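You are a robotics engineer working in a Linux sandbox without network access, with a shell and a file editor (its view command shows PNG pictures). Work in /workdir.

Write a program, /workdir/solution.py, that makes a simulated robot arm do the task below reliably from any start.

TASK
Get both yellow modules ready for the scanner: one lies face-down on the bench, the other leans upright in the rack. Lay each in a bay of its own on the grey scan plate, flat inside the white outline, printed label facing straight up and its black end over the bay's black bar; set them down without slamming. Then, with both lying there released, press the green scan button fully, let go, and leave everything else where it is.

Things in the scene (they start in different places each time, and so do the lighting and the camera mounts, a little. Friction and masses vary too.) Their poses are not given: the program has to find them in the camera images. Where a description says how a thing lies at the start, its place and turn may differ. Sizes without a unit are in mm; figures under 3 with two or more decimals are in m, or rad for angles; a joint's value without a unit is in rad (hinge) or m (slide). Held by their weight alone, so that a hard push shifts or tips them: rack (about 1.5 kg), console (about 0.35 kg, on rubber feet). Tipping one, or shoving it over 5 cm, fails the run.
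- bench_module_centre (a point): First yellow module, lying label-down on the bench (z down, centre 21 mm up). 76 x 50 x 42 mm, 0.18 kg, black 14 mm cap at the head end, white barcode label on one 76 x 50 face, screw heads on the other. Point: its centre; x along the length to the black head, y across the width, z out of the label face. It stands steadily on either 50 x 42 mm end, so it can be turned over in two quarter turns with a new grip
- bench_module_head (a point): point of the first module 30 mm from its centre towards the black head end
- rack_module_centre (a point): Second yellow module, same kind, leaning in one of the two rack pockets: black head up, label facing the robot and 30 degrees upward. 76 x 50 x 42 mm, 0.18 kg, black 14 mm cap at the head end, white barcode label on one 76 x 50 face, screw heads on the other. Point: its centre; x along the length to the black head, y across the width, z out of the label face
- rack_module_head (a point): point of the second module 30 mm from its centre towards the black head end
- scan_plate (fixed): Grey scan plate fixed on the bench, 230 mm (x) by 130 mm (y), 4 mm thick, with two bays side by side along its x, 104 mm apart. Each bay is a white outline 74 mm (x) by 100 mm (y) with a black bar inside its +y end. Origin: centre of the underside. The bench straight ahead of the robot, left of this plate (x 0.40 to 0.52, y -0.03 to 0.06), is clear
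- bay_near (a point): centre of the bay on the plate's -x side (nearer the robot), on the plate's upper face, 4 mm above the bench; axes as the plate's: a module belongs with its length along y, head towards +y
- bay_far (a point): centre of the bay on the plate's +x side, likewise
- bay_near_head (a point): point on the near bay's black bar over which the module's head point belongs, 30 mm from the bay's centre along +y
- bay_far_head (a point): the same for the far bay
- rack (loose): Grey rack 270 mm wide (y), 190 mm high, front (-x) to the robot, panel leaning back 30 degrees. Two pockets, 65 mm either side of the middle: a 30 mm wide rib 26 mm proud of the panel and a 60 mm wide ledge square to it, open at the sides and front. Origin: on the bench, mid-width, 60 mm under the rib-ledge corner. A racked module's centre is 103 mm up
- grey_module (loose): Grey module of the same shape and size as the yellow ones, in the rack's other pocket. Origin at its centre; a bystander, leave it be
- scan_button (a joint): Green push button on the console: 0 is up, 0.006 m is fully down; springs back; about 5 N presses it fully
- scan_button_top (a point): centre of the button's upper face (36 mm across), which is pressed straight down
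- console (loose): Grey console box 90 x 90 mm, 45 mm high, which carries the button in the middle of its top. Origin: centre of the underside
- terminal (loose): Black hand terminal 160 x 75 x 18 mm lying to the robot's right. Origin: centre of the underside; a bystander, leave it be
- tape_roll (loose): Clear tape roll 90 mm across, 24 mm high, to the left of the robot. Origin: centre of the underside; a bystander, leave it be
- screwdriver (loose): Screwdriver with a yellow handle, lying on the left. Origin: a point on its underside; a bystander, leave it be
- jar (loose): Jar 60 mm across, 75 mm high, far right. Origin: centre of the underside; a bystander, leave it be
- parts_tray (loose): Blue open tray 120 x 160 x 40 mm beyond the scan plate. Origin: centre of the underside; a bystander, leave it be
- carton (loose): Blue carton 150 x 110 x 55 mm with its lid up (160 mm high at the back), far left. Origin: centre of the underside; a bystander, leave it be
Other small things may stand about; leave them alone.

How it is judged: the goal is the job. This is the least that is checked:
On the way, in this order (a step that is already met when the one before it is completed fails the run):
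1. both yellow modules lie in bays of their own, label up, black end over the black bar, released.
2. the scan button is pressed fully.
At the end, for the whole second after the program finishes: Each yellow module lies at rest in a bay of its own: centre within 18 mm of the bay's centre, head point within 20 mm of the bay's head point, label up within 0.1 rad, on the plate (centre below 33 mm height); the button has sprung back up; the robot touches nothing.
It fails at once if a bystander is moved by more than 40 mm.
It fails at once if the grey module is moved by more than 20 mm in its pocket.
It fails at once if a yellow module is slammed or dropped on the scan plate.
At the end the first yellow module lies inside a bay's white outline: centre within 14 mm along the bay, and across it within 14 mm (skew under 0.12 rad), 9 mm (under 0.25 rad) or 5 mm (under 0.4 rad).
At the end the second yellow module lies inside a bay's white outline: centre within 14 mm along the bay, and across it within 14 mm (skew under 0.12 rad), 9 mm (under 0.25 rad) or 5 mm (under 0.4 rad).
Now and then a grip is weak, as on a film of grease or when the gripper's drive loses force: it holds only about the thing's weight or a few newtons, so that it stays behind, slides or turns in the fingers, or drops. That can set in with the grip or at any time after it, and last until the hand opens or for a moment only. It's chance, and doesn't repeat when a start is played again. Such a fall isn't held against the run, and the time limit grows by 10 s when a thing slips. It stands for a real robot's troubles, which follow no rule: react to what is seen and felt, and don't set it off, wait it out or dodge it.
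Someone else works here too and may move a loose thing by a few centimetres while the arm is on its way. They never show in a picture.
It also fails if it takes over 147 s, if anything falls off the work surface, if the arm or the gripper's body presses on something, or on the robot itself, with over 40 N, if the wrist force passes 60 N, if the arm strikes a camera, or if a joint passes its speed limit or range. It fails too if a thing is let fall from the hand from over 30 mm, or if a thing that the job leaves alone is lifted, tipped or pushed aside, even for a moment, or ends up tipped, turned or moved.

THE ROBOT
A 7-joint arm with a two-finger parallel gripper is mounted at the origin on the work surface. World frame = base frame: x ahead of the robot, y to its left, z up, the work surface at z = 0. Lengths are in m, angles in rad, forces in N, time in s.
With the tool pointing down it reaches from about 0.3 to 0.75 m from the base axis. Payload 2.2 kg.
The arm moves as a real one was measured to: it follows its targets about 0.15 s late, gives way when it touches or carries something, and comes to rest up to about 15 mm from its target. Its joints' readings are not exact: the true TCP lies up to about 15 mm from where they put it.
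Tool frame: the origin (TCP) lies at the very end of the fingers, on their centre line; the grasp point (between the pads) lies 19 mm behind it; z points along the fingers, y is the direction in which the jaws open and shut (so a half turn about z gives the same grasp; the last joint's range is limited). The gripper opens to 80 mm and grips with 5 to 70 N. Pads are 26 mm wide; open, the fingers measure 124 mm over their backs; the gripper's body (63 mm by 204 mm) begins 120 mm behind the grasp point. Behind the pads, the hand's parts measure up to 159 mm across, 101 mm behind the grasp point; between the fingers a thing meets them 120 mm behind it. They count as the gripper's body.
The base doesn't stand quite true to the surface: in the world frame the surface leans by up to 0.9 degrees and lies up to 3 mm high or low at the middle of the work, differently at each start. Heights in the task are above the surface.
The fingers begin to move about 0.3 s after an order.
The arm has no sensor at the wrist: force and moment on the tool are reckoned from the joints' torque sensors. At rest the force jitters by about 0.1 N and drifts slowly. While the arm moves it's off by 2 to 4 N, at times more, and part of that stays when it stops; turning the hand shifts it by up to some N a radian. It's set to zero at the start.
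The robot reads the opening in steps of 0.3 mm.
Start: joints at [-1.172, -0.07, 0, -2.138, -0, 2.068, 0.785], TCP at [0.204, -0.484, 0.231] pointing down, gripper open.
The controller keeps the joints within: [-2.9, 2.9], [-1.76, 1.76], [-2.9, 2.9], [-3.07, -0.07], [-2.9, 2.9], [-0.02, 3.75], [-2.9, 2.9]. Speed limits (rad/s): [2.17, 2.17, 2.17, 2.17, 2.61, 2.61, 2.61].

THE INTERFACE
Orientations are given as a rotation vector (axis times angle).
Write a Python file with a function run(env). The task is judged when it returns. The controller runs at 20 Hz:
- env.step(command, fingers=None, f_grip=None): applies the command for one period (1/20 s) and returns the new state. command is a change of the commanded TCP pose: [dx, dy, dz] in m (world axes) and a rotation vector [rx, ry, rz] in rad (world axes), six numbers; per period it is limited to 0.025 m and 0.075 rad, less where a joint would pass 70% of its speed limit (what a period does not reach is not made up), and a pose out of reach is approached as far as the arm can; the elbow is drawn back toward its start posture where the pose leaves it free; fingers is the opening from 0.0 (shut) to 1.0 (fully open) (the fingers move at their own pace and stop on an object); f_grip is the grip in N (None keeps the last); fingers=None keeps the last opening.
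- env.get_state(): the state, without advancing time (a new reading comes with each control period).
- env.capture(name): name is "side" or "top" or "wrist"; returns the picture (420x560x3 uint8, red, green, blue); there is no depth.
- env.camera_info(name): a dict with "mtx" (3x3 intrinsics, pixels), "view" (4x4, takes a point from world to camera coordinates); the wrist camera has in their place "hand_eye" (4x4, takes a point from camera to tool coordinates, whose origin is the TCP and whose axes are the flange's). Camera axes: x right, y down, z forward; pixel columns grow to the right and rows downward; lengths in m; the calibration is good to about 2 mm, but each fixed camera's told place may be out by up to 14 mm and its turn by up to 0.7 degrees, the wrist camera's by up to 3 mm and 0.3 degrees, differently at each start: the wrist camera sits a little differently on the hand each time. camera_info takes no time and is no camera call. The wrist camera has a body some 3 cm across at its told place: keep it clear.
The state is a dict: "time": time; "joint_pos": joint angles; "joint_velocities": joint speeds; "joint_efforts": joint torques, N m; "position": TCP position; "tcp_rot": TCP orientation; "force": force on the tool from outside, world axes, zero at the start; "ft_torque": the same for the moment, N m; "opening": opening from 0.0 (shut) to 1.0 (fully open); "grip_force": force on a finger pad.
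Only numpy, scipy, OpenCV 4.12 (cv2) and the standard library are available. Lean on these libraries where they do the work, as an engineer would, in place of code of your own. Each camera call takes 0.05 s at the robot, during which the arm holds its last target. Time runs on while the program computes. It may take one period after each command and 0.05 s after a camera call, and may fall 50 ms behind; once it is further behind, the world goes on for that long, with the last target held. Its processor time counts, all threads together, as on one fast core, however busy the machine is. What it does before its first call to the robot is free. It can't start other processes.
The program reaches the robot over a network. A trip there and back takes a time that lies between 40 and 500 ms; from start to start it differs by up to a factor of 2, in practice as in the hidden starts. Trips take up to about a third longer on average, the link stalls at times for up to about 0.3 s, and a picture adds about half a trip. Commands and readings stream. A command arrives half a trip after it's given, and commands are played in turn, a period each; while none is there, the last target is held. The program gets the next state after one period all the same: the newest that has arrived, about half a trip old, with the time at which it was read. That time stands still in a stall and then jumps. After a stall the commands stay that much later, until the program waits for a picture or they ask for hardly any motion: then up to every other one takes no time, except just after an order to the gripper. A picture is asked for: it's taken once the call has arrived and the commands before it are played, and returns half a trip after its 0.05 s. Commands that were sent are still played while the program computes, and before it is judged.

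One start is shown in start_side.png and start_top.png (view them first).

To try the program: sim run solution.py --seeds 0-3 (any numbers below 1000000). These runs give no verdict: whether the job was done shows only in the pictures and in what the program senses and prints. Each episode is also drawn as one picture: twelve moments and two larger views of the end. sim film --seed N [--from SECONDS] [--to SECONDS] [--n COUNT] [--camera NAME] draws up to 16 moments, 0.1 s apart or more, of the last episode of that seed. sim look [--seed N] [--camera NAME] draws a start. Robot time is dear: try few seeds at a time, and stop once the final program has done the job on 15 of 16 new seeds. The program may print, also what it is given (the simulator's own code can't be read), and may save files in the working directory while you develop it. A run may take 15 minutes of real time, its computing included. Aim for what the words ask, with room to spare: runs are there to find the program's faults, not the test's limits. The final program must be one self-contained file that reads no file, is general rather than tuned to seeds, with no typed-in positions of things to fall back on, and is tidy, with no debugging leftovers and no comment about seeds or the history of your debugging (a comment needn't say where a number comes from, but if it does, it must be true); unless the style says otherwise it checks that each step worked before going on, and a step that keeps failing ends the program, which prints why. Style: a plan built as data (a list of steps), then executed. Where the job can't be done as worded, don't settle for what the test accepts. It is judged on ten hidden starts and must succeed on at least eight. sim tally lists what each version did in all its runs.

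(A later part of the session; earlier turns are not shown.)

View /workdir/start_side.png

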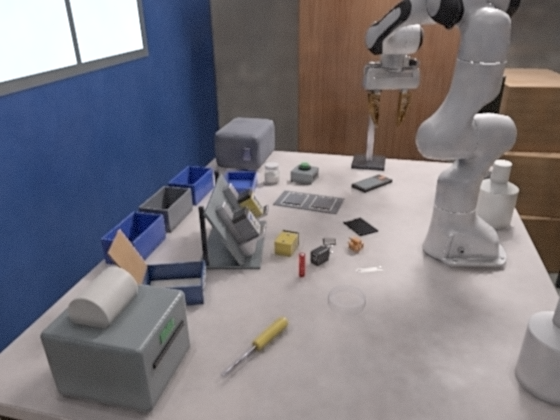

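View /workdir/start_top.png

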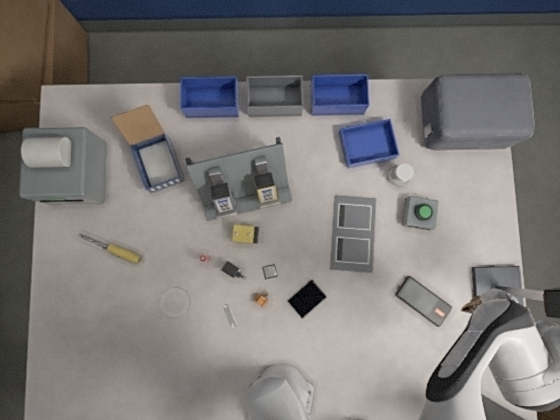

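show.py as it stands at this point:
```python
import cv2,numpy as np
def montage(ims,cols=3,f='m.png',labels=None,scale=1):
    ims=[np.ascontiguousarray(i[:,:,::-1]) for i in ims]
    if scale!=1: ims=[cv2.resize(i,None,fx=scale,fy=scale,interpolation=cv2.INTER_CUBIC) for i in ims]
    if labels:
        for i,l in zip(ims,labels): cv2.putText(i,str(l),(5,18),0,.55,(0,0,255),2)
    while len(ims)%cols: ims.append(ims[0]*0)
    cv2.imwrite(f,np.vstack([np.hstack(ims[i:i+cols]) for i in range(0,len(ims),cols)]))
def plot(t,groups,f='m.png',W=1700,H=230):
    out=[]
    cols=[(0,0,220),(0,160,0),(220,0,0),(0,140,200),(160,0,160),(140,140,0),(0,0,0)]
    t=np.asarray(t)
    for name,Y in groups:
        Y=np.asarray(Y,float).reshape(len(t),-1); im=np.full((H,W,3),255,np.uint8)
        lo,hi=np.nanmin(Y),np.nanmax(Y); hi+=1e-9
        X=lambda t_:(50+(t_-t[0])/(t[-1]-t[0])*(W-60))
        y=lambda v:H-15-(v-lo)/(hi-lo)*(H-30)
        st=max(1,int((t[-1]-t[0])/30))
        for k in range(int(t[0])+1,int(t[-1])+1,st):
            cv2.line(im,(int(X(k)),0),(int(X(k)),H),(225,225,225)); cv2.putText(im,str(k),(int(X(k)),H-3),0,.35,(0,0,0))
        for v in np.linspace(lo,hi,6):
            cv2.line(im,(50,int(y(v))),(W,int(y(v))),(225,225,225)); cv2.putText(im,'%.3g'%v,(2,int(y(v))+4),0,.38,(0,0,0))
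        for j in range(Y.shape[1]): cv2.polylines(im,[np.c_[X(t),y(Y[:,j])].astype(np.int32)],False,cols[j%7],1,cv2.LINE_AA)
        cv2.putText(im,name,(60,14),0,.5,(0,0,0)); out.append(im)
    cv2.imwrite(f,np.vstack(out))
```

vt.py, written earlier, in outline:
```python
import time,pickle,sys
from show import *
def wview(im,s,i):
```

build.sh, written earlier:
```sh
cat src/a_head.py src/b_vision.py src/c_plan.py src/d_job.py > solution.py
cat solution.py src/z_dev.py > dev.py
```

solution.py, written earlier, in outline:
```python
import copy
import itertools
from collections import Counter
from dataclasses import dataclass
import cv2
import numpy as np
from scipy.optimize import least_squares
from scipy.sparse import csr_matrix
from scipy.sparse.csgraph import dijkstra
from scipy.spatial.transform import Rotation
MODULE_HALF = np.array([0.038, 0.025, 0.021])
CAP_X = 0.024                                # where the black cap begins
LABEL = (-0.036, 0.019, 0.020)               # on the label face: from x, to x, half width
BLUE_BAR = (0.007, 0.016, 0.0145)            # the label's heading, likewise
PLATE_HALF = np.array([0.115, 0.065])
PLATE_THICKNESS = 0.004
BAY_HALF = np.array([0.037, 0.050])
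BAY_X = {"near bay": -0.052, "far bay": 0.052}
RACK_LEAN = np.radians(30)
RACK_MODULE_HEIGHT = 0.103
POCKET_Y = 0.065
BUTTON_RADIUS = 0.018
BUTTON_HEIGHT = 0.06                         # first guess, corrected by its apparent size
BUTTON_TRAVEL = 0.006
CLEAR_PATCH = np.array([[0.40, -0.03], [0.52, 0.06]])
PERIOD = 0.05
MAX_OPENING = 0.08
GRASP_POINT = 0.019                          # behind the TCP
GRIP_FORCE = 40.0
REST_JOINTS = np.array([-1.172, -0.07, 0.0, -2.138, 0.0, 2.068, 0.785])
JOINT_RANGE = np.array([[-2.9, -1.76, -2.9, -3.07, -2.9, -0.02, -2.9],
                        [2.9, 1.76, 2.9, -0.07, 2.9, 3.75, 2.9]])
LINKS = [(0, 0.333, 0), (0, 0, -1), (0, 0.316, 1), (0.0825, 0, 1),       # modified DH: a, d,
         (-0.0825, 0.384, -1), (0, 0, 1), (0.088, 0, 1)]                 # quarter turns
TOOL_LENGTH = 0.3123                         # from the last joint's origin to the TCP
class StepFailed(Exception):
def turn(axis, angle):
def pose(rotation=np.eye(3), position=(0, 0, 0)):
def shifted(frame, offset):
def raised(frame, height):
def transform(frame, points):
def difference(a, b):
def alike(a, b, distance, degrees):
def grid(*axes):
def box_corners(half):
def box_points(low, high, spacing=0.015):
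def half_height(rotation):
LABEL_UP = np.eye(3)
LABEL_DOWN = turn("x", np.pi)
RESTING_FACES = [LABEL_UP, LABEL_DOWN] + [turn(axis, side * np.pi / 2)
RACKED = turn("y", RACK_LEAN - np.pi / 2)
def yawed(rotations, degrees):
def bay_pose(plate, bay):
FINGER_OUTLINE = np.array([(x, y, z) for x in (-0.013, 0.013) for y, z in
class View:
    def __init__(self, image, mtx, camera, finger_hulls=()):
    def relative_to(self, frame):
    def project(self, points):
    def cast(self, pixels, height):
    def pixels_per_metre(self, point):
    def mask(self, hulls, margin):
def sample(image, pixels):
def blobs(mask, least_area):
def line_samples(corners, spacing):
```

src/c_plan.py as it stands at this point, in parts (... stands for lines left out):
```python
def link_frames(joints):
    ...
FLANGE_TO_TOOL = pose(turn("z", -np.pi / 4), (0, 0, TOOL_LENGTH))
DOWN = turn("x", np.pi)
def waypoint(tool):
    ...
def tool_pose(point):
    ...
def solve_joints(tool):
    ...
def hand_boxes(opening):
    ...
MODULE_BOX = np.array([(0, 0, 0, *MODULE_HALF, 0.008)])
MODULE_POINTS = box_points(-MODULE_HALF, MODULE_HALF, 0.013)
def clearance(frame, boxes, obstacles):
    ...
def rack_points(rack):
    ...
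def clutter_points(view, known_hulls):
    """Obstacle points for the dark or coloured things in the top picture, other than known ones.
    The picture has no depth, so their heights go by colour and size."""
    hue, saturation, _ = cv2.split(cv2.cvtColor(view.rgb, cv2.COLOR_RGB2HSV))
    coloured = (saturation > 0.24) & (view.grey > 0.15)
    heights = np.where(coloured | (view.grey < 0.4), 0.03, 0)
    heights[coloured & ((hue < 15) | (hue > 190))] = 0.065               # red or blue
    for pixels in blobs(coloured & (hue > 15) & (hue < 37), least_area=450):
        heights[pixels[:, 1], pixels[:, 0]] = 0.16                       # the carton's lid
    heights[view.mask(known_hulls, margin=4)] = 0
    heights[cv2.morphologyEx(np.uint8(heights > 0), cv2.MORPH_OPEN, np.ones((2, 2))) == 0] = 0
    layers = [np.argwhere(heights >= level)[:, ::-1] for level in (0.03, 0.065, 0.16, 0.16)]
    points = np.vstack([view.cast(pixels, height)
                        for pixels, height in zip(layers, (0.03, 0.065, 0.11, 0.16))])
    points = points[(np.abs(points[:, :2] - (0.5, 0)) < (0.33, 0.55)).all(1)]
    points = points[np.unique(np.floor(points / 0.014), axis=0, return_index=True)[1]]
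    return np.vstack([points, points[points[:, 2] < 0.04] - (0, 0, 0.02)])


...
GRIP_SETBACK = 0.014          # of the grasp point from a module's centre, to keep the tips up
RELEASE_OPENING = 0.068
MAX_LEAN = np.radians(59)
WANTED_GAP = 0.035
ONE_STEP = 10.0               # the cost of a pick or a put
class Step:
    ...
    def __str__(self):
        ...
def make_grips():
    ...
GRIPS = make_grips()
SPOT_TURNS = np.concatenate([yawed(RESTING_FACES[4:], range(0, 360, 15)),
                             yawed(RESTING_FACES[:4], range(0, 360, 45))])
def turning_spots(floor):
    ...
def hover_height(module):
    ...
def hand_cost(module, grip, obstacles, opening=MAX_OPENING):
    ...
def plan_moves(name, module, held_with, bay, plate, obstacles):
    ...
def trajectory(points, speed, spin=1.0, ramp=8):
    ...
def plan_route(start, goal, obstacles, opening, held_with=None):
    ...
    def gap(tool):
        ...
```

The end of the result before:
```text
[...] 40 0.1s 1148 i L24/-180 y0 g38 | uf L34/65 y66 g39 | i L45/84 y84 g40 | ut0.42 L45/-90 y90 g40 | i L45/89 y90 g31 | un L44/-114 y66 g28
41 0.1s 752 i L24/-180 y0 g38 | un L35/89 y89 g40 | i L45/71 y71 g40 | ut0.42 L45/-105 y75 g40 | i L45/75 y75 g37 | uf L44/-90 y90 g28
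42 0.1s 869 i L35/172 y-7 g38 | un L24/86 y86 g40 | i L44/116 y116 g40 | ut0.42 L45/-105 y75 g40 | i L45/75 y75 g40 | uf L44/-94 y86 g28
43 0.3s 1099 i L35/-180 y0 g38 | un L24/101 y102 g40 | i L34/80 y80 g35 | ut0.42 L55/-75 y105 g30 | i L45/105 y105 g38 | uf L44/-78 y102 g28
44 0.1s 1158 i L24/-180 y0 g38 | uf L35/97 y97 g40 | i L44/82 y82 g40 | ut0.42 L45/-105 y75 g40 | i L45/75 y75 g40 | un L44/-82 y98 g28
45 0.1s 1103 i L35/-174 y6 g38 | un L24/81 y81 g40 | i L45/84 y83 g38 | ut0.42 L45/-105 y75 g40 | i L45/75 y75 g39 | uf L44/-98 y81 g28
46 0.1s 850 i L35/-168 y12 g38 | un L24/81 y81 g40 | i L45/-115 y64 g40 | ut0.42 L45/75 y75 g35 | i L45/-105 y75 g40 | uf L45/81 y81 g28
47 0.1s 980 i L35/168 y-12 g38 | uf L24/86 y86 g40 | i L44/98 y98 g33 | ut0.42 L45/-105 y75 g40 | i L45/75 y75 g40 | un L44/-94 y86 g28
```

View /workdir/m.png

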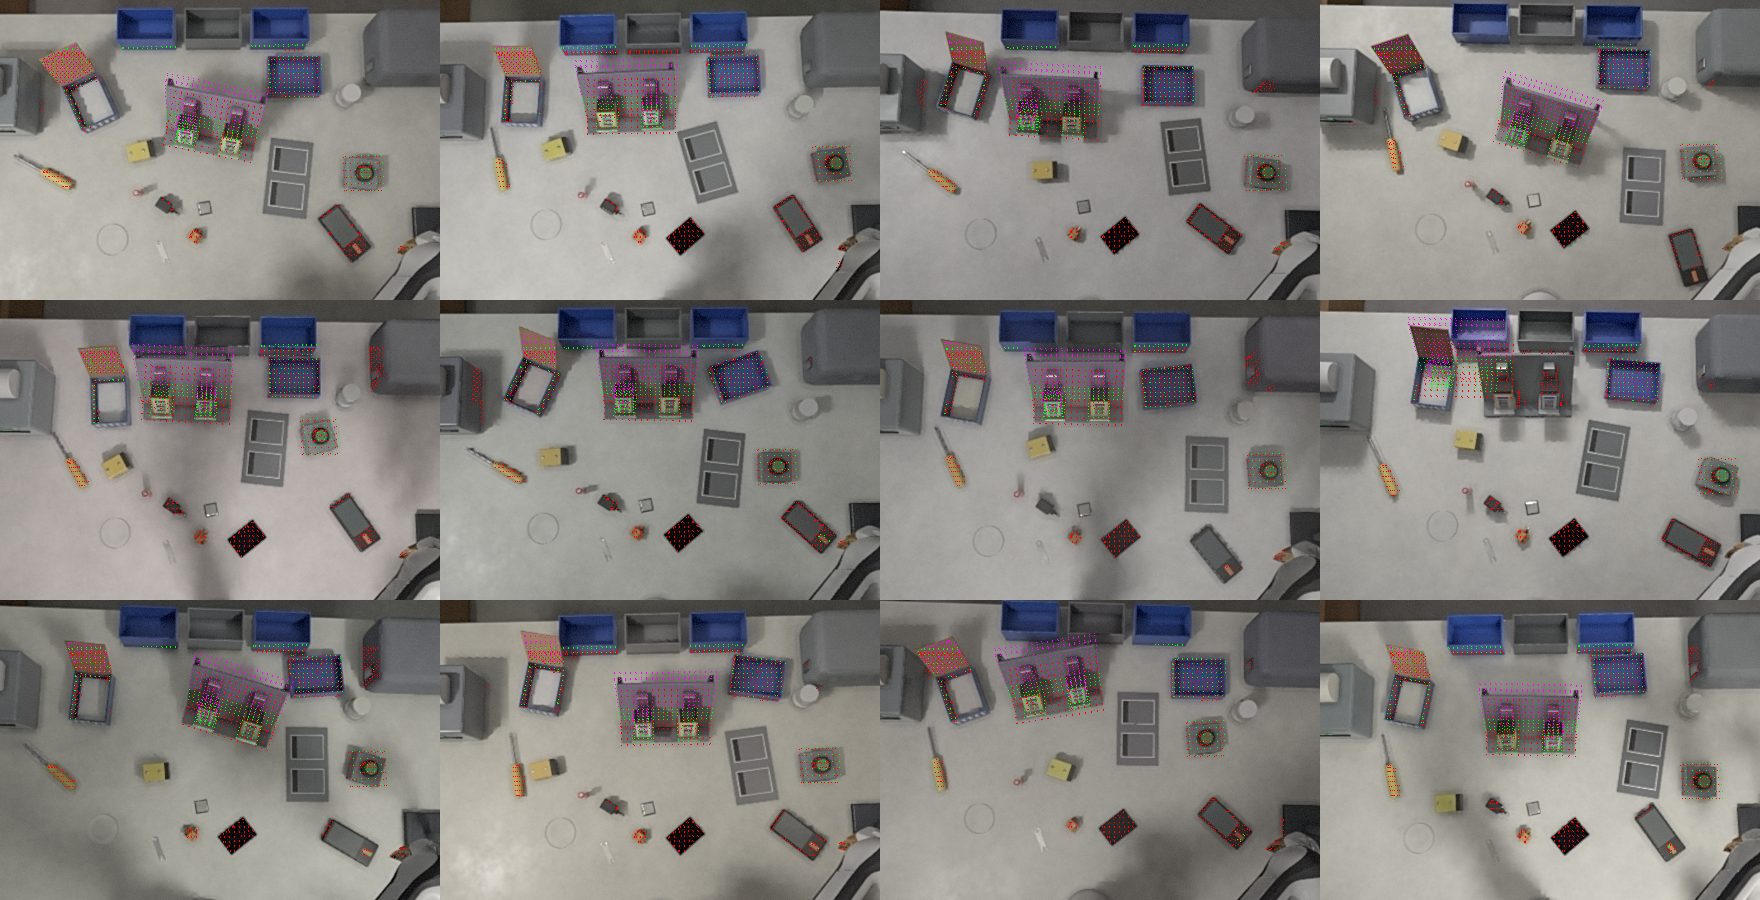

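```bash
cd /workdir; python3 - <<'E'
s=open('src/c_plan.py').read()
s=s.replace("""    heights[coloured & ((hue < 15) | (hue > 190))] = 0.065               # red or blue
""","""    heights[coloured & (hue > 190)] = 0.055                              # blue boxes
    reddish = np.uint8((saturation > 0.15) & (view.grey > 0.3) & (abs(hue - 180) > 166))
    heights[cv2.dilate(reddish, np.ones((3, 3))) > 0] = 0.07             # an upright red cell
""")
s=s.replace("""    layers = [np.argwhere(heights >= level)[:, ::-1] for level in (0.03, 0.065, 0.16, 0.16)]
    points = np.vstack([view.cast(pixels, height)
                        for pixels, height in zip(layers, (0.03, 0.065, 0.11, 0.16))])
""","""    points = np.vstack([view.cast(np.argwhere(heights >= height)[:, ::-1], height)
                        for height in (0.03, 0.055, 0.07, 0.115, 0.16)])
""")
open('src/c_plan.py','w').write(s)
E
sh build.sh; python3 t_plan.py 0 1 4 6 9 10 15 16 24 25 3 28; sim run dev.py --seeds 1
```

View /workdir/m.png

```text
0 1.2s 1168 i L35/168 y-12 g38 | un L24/81 y81 g40 | i L54/100 y100 g21 | ut0.42 L34/-60 y119 g31 | i L45/119 y120 g40 | uf L44/-98 y82 g28
1 0.1s 1345 i L35/-180 y0 g38 | un L24/105 y106 g40 | i L44/116 y116 g40 | ut0.42 L45/-105 y75 g40 | i L45/75 y75 g34 | uf L44/-74 y105 g28
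4 0.1s 1174 i L35/176 y-4 g38 | un L24/81 y81 g40 | i L44/119 y119 g40 | ut0.42 L45/-105 y75 g40 | i L45/75 y75 g40 | uf L44/-98 y81 g28
6 0.1s 1050 i L24/178 y-2 g38 | un L35/86 y86 g40 | i L34/111 y110 g37 | ut0.42 L55/-105 y75 g40 | i L54/75 y75 g38 | uf L34/-94 y86 g31
9 0.1s 1208 i L35/-180 y0 g38 | uf L24/97 y97 g39 | i L44/98 y98 g38 | ut0.42 L45/-105 y75 g40 | i L45/75 y75 g35 | un L44/-82 y98 g28
10 0.1s 1107 i L35/-172 y8 g38 | un L24/86 y86 g40 | i L34/70 y70 g32 | ut0.42 L55/-105 y75 g40 | i L45/75 y75 g37 | uf L44/-94 y86 g28
15 1.2s 884 i L35/172 y-8 g38 | uf L24/65 y65 g40 | i L34/81 y80 g40 | ut0.42 L55/-105 y75 g37 | i L35/75 y75 g30 | un L54/-114 y65 g26
16 1.1s 1272 i L35/174 y-6 g38 | uf L24/86 y86 g40 | i L35/-114 y65 g23 | ut0.42 L54/119 y119 g26 | i L34/-60 y119 g31 | un L54/86 y86 g27
24 there is no way to a bay that keeps the hand clear
25 0.1s 777 i L24/-170 y9 g38 | un L35/86 y86 g40 | i L45/-105 y75 g31 | ut0.42 L45/75 y75 g33 | i L45/-105 y75 g40 | uf L45/86 y86 g28
3 1.8s 1044 i L35/162 y-18 g38 | uf L24/86 y86 g40 | i L35/-109 y71 g22 | ut0.42 L54/119 y119 g28 | i L34/-60 y119 g29 | un L54/86 y86 g27
28 0.1s 1440 i L35/178 y-2 g38 | un L24/61 y62 g40 | i L45/-124 y55 g31 | ut0.42 L45/75 y75 g38 | i L45/-105 y75 g40 | uf L45/61 y62 g28
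seed 1: ran (113.67 s, 0.96 s of it while the program computed)
  peaks (forces smoothed over 0.04 s; joint_speed as a share of its limit): {'wrist_N': 15.78, 'joint_speed': 0.7}
  printed:
      0.0 s  survey_bench
      0.3 s  survey_plate
      3.3 s  survey_rack
      5.7 s  pick rack module
     13.2 s  put rack module -> near bay
     22.7 s  put rack module -> near bay failed: the module isn't lying properly in its bay
     23.3 s  pick rack module
     30.1 s  put rack module -> far bay
     37.4 s  pick bench module
     45.6 s  put bench module -> turning spot
     56.8 s  put bench module -> turning spot failed: the module isn't where it was
     57.3 s  search bench module
     60.1 s  pick bench module
     62.9 s  pick bench module failed: the module lies otherwise than planned
     63.4 s  pick bench module
     71.8 s  put bench module -> near bay
     82.7 s  inspect
    rack module: in the far bay, -0.2 mm along, -4.9 mm across, +0.010 rad skew
     85.8 s  inspect failed: the bench module isn't lying properly in its bay
     86.2 s  pick bench module
     94.1 s  put bench module -> near bay
    101.2 s  inspect
    rack module: in the far bay, -0.3 mm along, -4.5 mm across, +0.011 rad skew
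    bench module: in the near bay, -4.7 mm along, +0.9 mm across, +0.014 rad skew
    104.0 s  press
    button: pressed with 16 N, -3 mm down, and let go
    111.6 s  done
    /workdir/d/r_222949816.pkl lag 11
seed 1 drawn, picture: /workdir/pics/film_3_1.png
1 run
```

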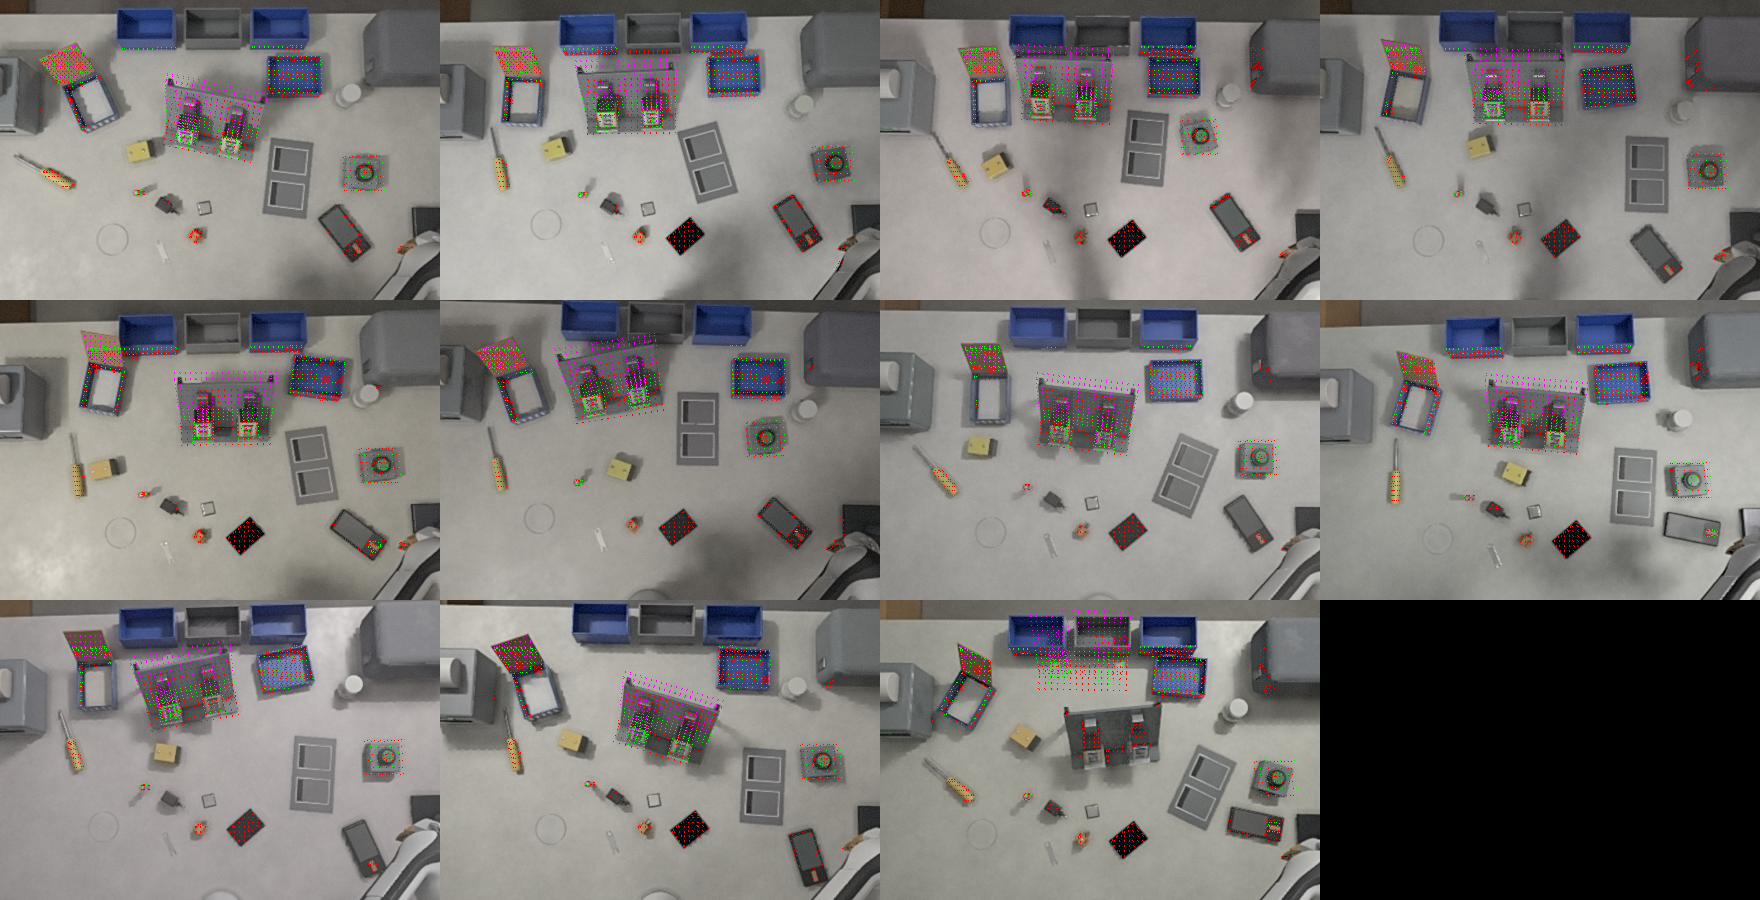

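```bash
cd /workdir; cat > an.py <<'E'
import sys,pickle,glob
from solution import *
from show import *
from vt import draw
np.set_printoptions(precision=1,suppress=True,linewidth=220)
def tp(s): return pose(Rotation.from_rotvec(s['tcp_rot']).as_matrix(),s['position'])
def mkview(p):
    n,im,s,i,_=p
    if n!='wrist': return View(im,i['mtx'],np.linalg.inv(i['view']))
    T=tp(s);return View(im,i['mtx'],T@i['hand_eye'],[transform(T,(FINGER_OUTLINE+(0,s['opening']*.04,0))*(1,sd,1)) for sd in (1,-1)])
def fmt(m): return '%s %s'%(m[:3,3]*1e3,Rotation.from_matrix(m[:3,:3]).as_euler('yxz',degrees=True))
if __name__=='__main__':
  log,pics,marks=pickle.load(open(sys.argv[1],'rb'))
  t0,t1=(float(sys.argv[2]),float(sys.argv[3])) if len(sys.argv)>2 else (0,999)
  out=[];lab=[]
  for p in pics:
    n,im,s,i,calls=p
    if not t0<=s['time']<=t1: continue
    v=mkview(p);o=im.copy();print('%.1f'%s['time'],n,'tool',waypoint(tp(s))*np.r_[[1e3]*3,[57.3]*3],'op %.1f F %.0f'%(s['opening']*80,s['grip_force']))
    for name,cam,a,k,r,dt in calls:
        v.camera=cam
        if name=='find_modules':
            held=len(a)>4 and a[4][4]>.1
            print('      mod',len(a[0]),'held' if held else '','%.2fs'%dt,[fmt(m) for m in r], ('exp '+fmt(pose(a[0][0],a[2]))) if len(a[0])==1 else '')
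            for m in r: draw(o,v,m)
        if name=='fit_plate':
            print('      plate',None if r is None else fmt(r))
            if r is not None:
                for q in v.project(transform(r,BAY_LINES[0])): cv2.circle(o,tuple(q.round().astype(int)),1,(255,0,255))
        if name=='find_button': print('      btn',r and (r[0]*1e3,r[1]*1e3))
    out.append(o[20:400,70:490] if n=='wrist' else o[20:400,70:490]);lab.append('%.1f'%s['time'])
  montage(out[:16],4,'m.png',lab[:16])
  if len(out)>16: montage(out[16:32],4,'m3.png',lab[16:32])
  L=[l for l in log if t0<=l[0]['time']<=t1]
  t=np.array([l[0]['time'] for l in L]);P=np.array([l[0]['position'] for l in L]);C=np.array([l[1][:3,3] for l in L])
  plot(t,[('z',np.clip(np.c_[P[:,2],C[:,2]],0,.12)),('xy err',np.clip((P-C)[:,:2]*1e3,-20,20)),('F',[l[0]['force'] for l in L]),('open, grip',[(l[0]['opening']*80,l[0]['grip_force']) for l in L]),('qd',[l[0]['joint_velocities'] for l in L])],'m2.png')
E
python3 an.py d/r_222949816.pkl 0 64
```

View /workdir/m.png

View /workdir/m2.png

View /workdir/m3.png

```text
0.3 top tool [ 203.5 -482.9  230.4    0.1    0.   -67.2] op 79.8 F 0
      btn (array([ 454.1, -507.1,   60. ]), array([ 458.3, -534.1,   -3. ]))
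      mod 24  0.14s ['[518.6 318.7  19.2] [-179.9   -0.5  105.8]'] 
3.3 wrist tool [ 433.1 -145.9  175.3   -0.1    0.4   15.2] op 79.8 F 0
      plate [ 487.1 -166.8   13.6] [ 0.  -0.3 13.5]
5.7 wrist tool [476.2  43.5 253.1   0.2 -18.8   0.6] op 79.8 F 0
      mod 7  0.09s ['[629.9 136.  112.6] [-59.4  -0.8   0.2]'] 
7.7 wrist tool [617.5 124.1 192.5  -1.2 -32.2   0.7] op 79.8 F 0
      mod 1  0.02s ['[624.5 143.1 111.2] [-58.8  -0.1   0.7]'] exp [629.9 136.  112.6] [-59.4  -0.8   0.2]
9.6 wrist tool [627.1 140.4 117.7  -0.5 -34.3   0.5] op 79.8 F 0
      mod 1  0.02s ['[621.  144.4 108.6] [-58.5   1.    1.3]'] exp [624.5 143.1 111.2] [-58.8  -0.1   0.7]
13.2 wrist tool [630.4 151.8 183.7   3.3 -34.2   0.8] op 47.5 F 40
      mod 1 held 0.02s ['[-0.5 -1.3 -5.2] [ 154.1   -0.2 -179.9]'] exp [-0.5 -0.  -5.1] [ 155.    0. -180.]
16.4 wrist tool [ 425.2 -181.1   91.5  -24.7   -7.1  102.5] op 47.5 F 40
      mod 1 held 0.03s [] exp [-0.5 -1.3 -5.2] [ 154.1   -0.2 -179.9]
      mod 36 held 0.10s ['[-0.8 -1.4 -4. ] [ 154.4   -0.2 -180. ]'] 
      plate [ 490.  -159.9   14.7] [-0.8 -0.6 14.1]
22.7 wrist tool [ 454.3 -172.8   84.9  -25.    -9.5  103.8] op 68.0 F 0
      mod 1  0.01s ['[ 448.8 -172.2   33.3] [  1.6  -1.3 104.1]'] exp [ 440.4 -173.6   31.2] [  1.5  -1.1 104.2]
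      plate [ 489.8 -158.6   13.6] [-1.  -0.5 14.1]
24.8 wrist tool [ 438.8 -182.4   96.5   -8.1   -4.5  103.6] op 79.8 F 0
      mod 1  0.01s ['[ 448.7 -176.5   35.1] [  2.7  -0.9 103.6]'] exp [ 448.8 -172.2   33.3] [  1.6  -1.3 104.1]
26.6 wrist tool [ 443.  -174.6   38.8   -6.6   -0.8  104.2] op 79.8 F 0
      mod 1  0.01s ['[ 447.7 -176.7   33.8] [  3.3  -0.9 103.9]'] exp [ 448.7 -176.5   35.1] [  2.7  -0.9 103.6]
30.1 wrist tool [ 456.8 -180.1   87.8   -8.4   -4.1  103.1] op 47.5 F 40
      mod 1 held 0.02s ['[-0.4 -1.3 -2.8] [174.4  -0.2 179.9]'] exp [-1.  -0.  -4.9] [ 175.    0. -180.]
31.7 wrist tool [ 531.1 -154.2   96.    -7.4   -4.   105. ] op 47.5 F 40
      mod 1 held 0.02s ['[-0.6 -1.3 -2.8] [174.7  -0.3 179.9]'] exp [-0.4 -1.3 -2.8] [174.4  -0.2 179.9]
      plate [ 489.6 -163.7   13.2] [-0.7 -0.9 13.6]
37.4 wrist tool [ 553.1 -154.6   88.9   -6.5   -4.2  102.6] op 68.0 F 0
      mod 1  0.01s ['[ 543.8 -149.4   35. ] [  0.4  -0.6 103.8]'] exp [ 541.1 -150.4   32.3] [  0.5  -0.6 103.3]
      plate [ 489.1 -163.2   12.3] [-0.6 -1.  13.6]
40.3 wrist tool [530.6 278.5  87.5 -44.1 -13.7 105.7] op 79.8 F 0
      mod 1  0.01s ['[540.8 301.5  29.3] [179.8  -2.  107.2]'] exp [537.7 289.8  28.8] [-179.9   -0.5  105.8]
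42.1 wrist tool [536.9 293.4  40.8 -43.1 -14.1 105.5] op 79.8 F 0
      mod 1  0.02s ['[538.1 303.   29. ] [179.8  -1.7 107.3]'] exp [540.8 301.5  29.3] [179.8  -2.  107.2]
45.6 wrist tool [546.3 307.4  77.6 -41.2 -15.2 106.8] op 47.8 F 40
      mod 1 held 0.02s ['[ 0.9 -1.4 -4.1] [ -44.9   -0.2 -180. ]'] exp [ 0.2 -0.  -4.8] [-45.   0. 180.]
48.5 wrist tool [410.6  19.7 121.4  40.5 -11.8  74.7] op 47.8 F 40
      mod 1 held 0.01s [] exp [ 0.9 -1.4 -4.1] [ -44.9   -0.2 -180. ]
      mod 36 held 0.04s ['[ 1.4 -1.5 -6.5] [-45.3   0.2 179.9]'] 
56.8 wrist tool [429.6  27.1 107.2  42.6 -12.9  76. ] op 68.0 F 0
      mod 1  0.01s [] exp [414.5  27.5  39. ] [90.  -0.1 75.8]
      mod 151  0.06s [] 
60.1 wrist tool [378.8  18.9 241.6   0.1   0.7   4.4] op 79.8 F 0
      mod 151  0.11s ['[430.4  21.8  42.6] [  90.     0.  -103.6]', '[ 540.5 -158.4   37.4] [  0.2  -0.9 103.5]'] 
62.9 wrist tool [418.8  14.8 117.8  40.2 -10.   76.2] op 79.8 F 0
      mod 1  0.02s [] exp [430.4  21.8  42.6] [  90.     0.  -103.6]
      mod 151  0.05s ['[422.6  25.   36.6] [91.2  0.7 78.1]']
```

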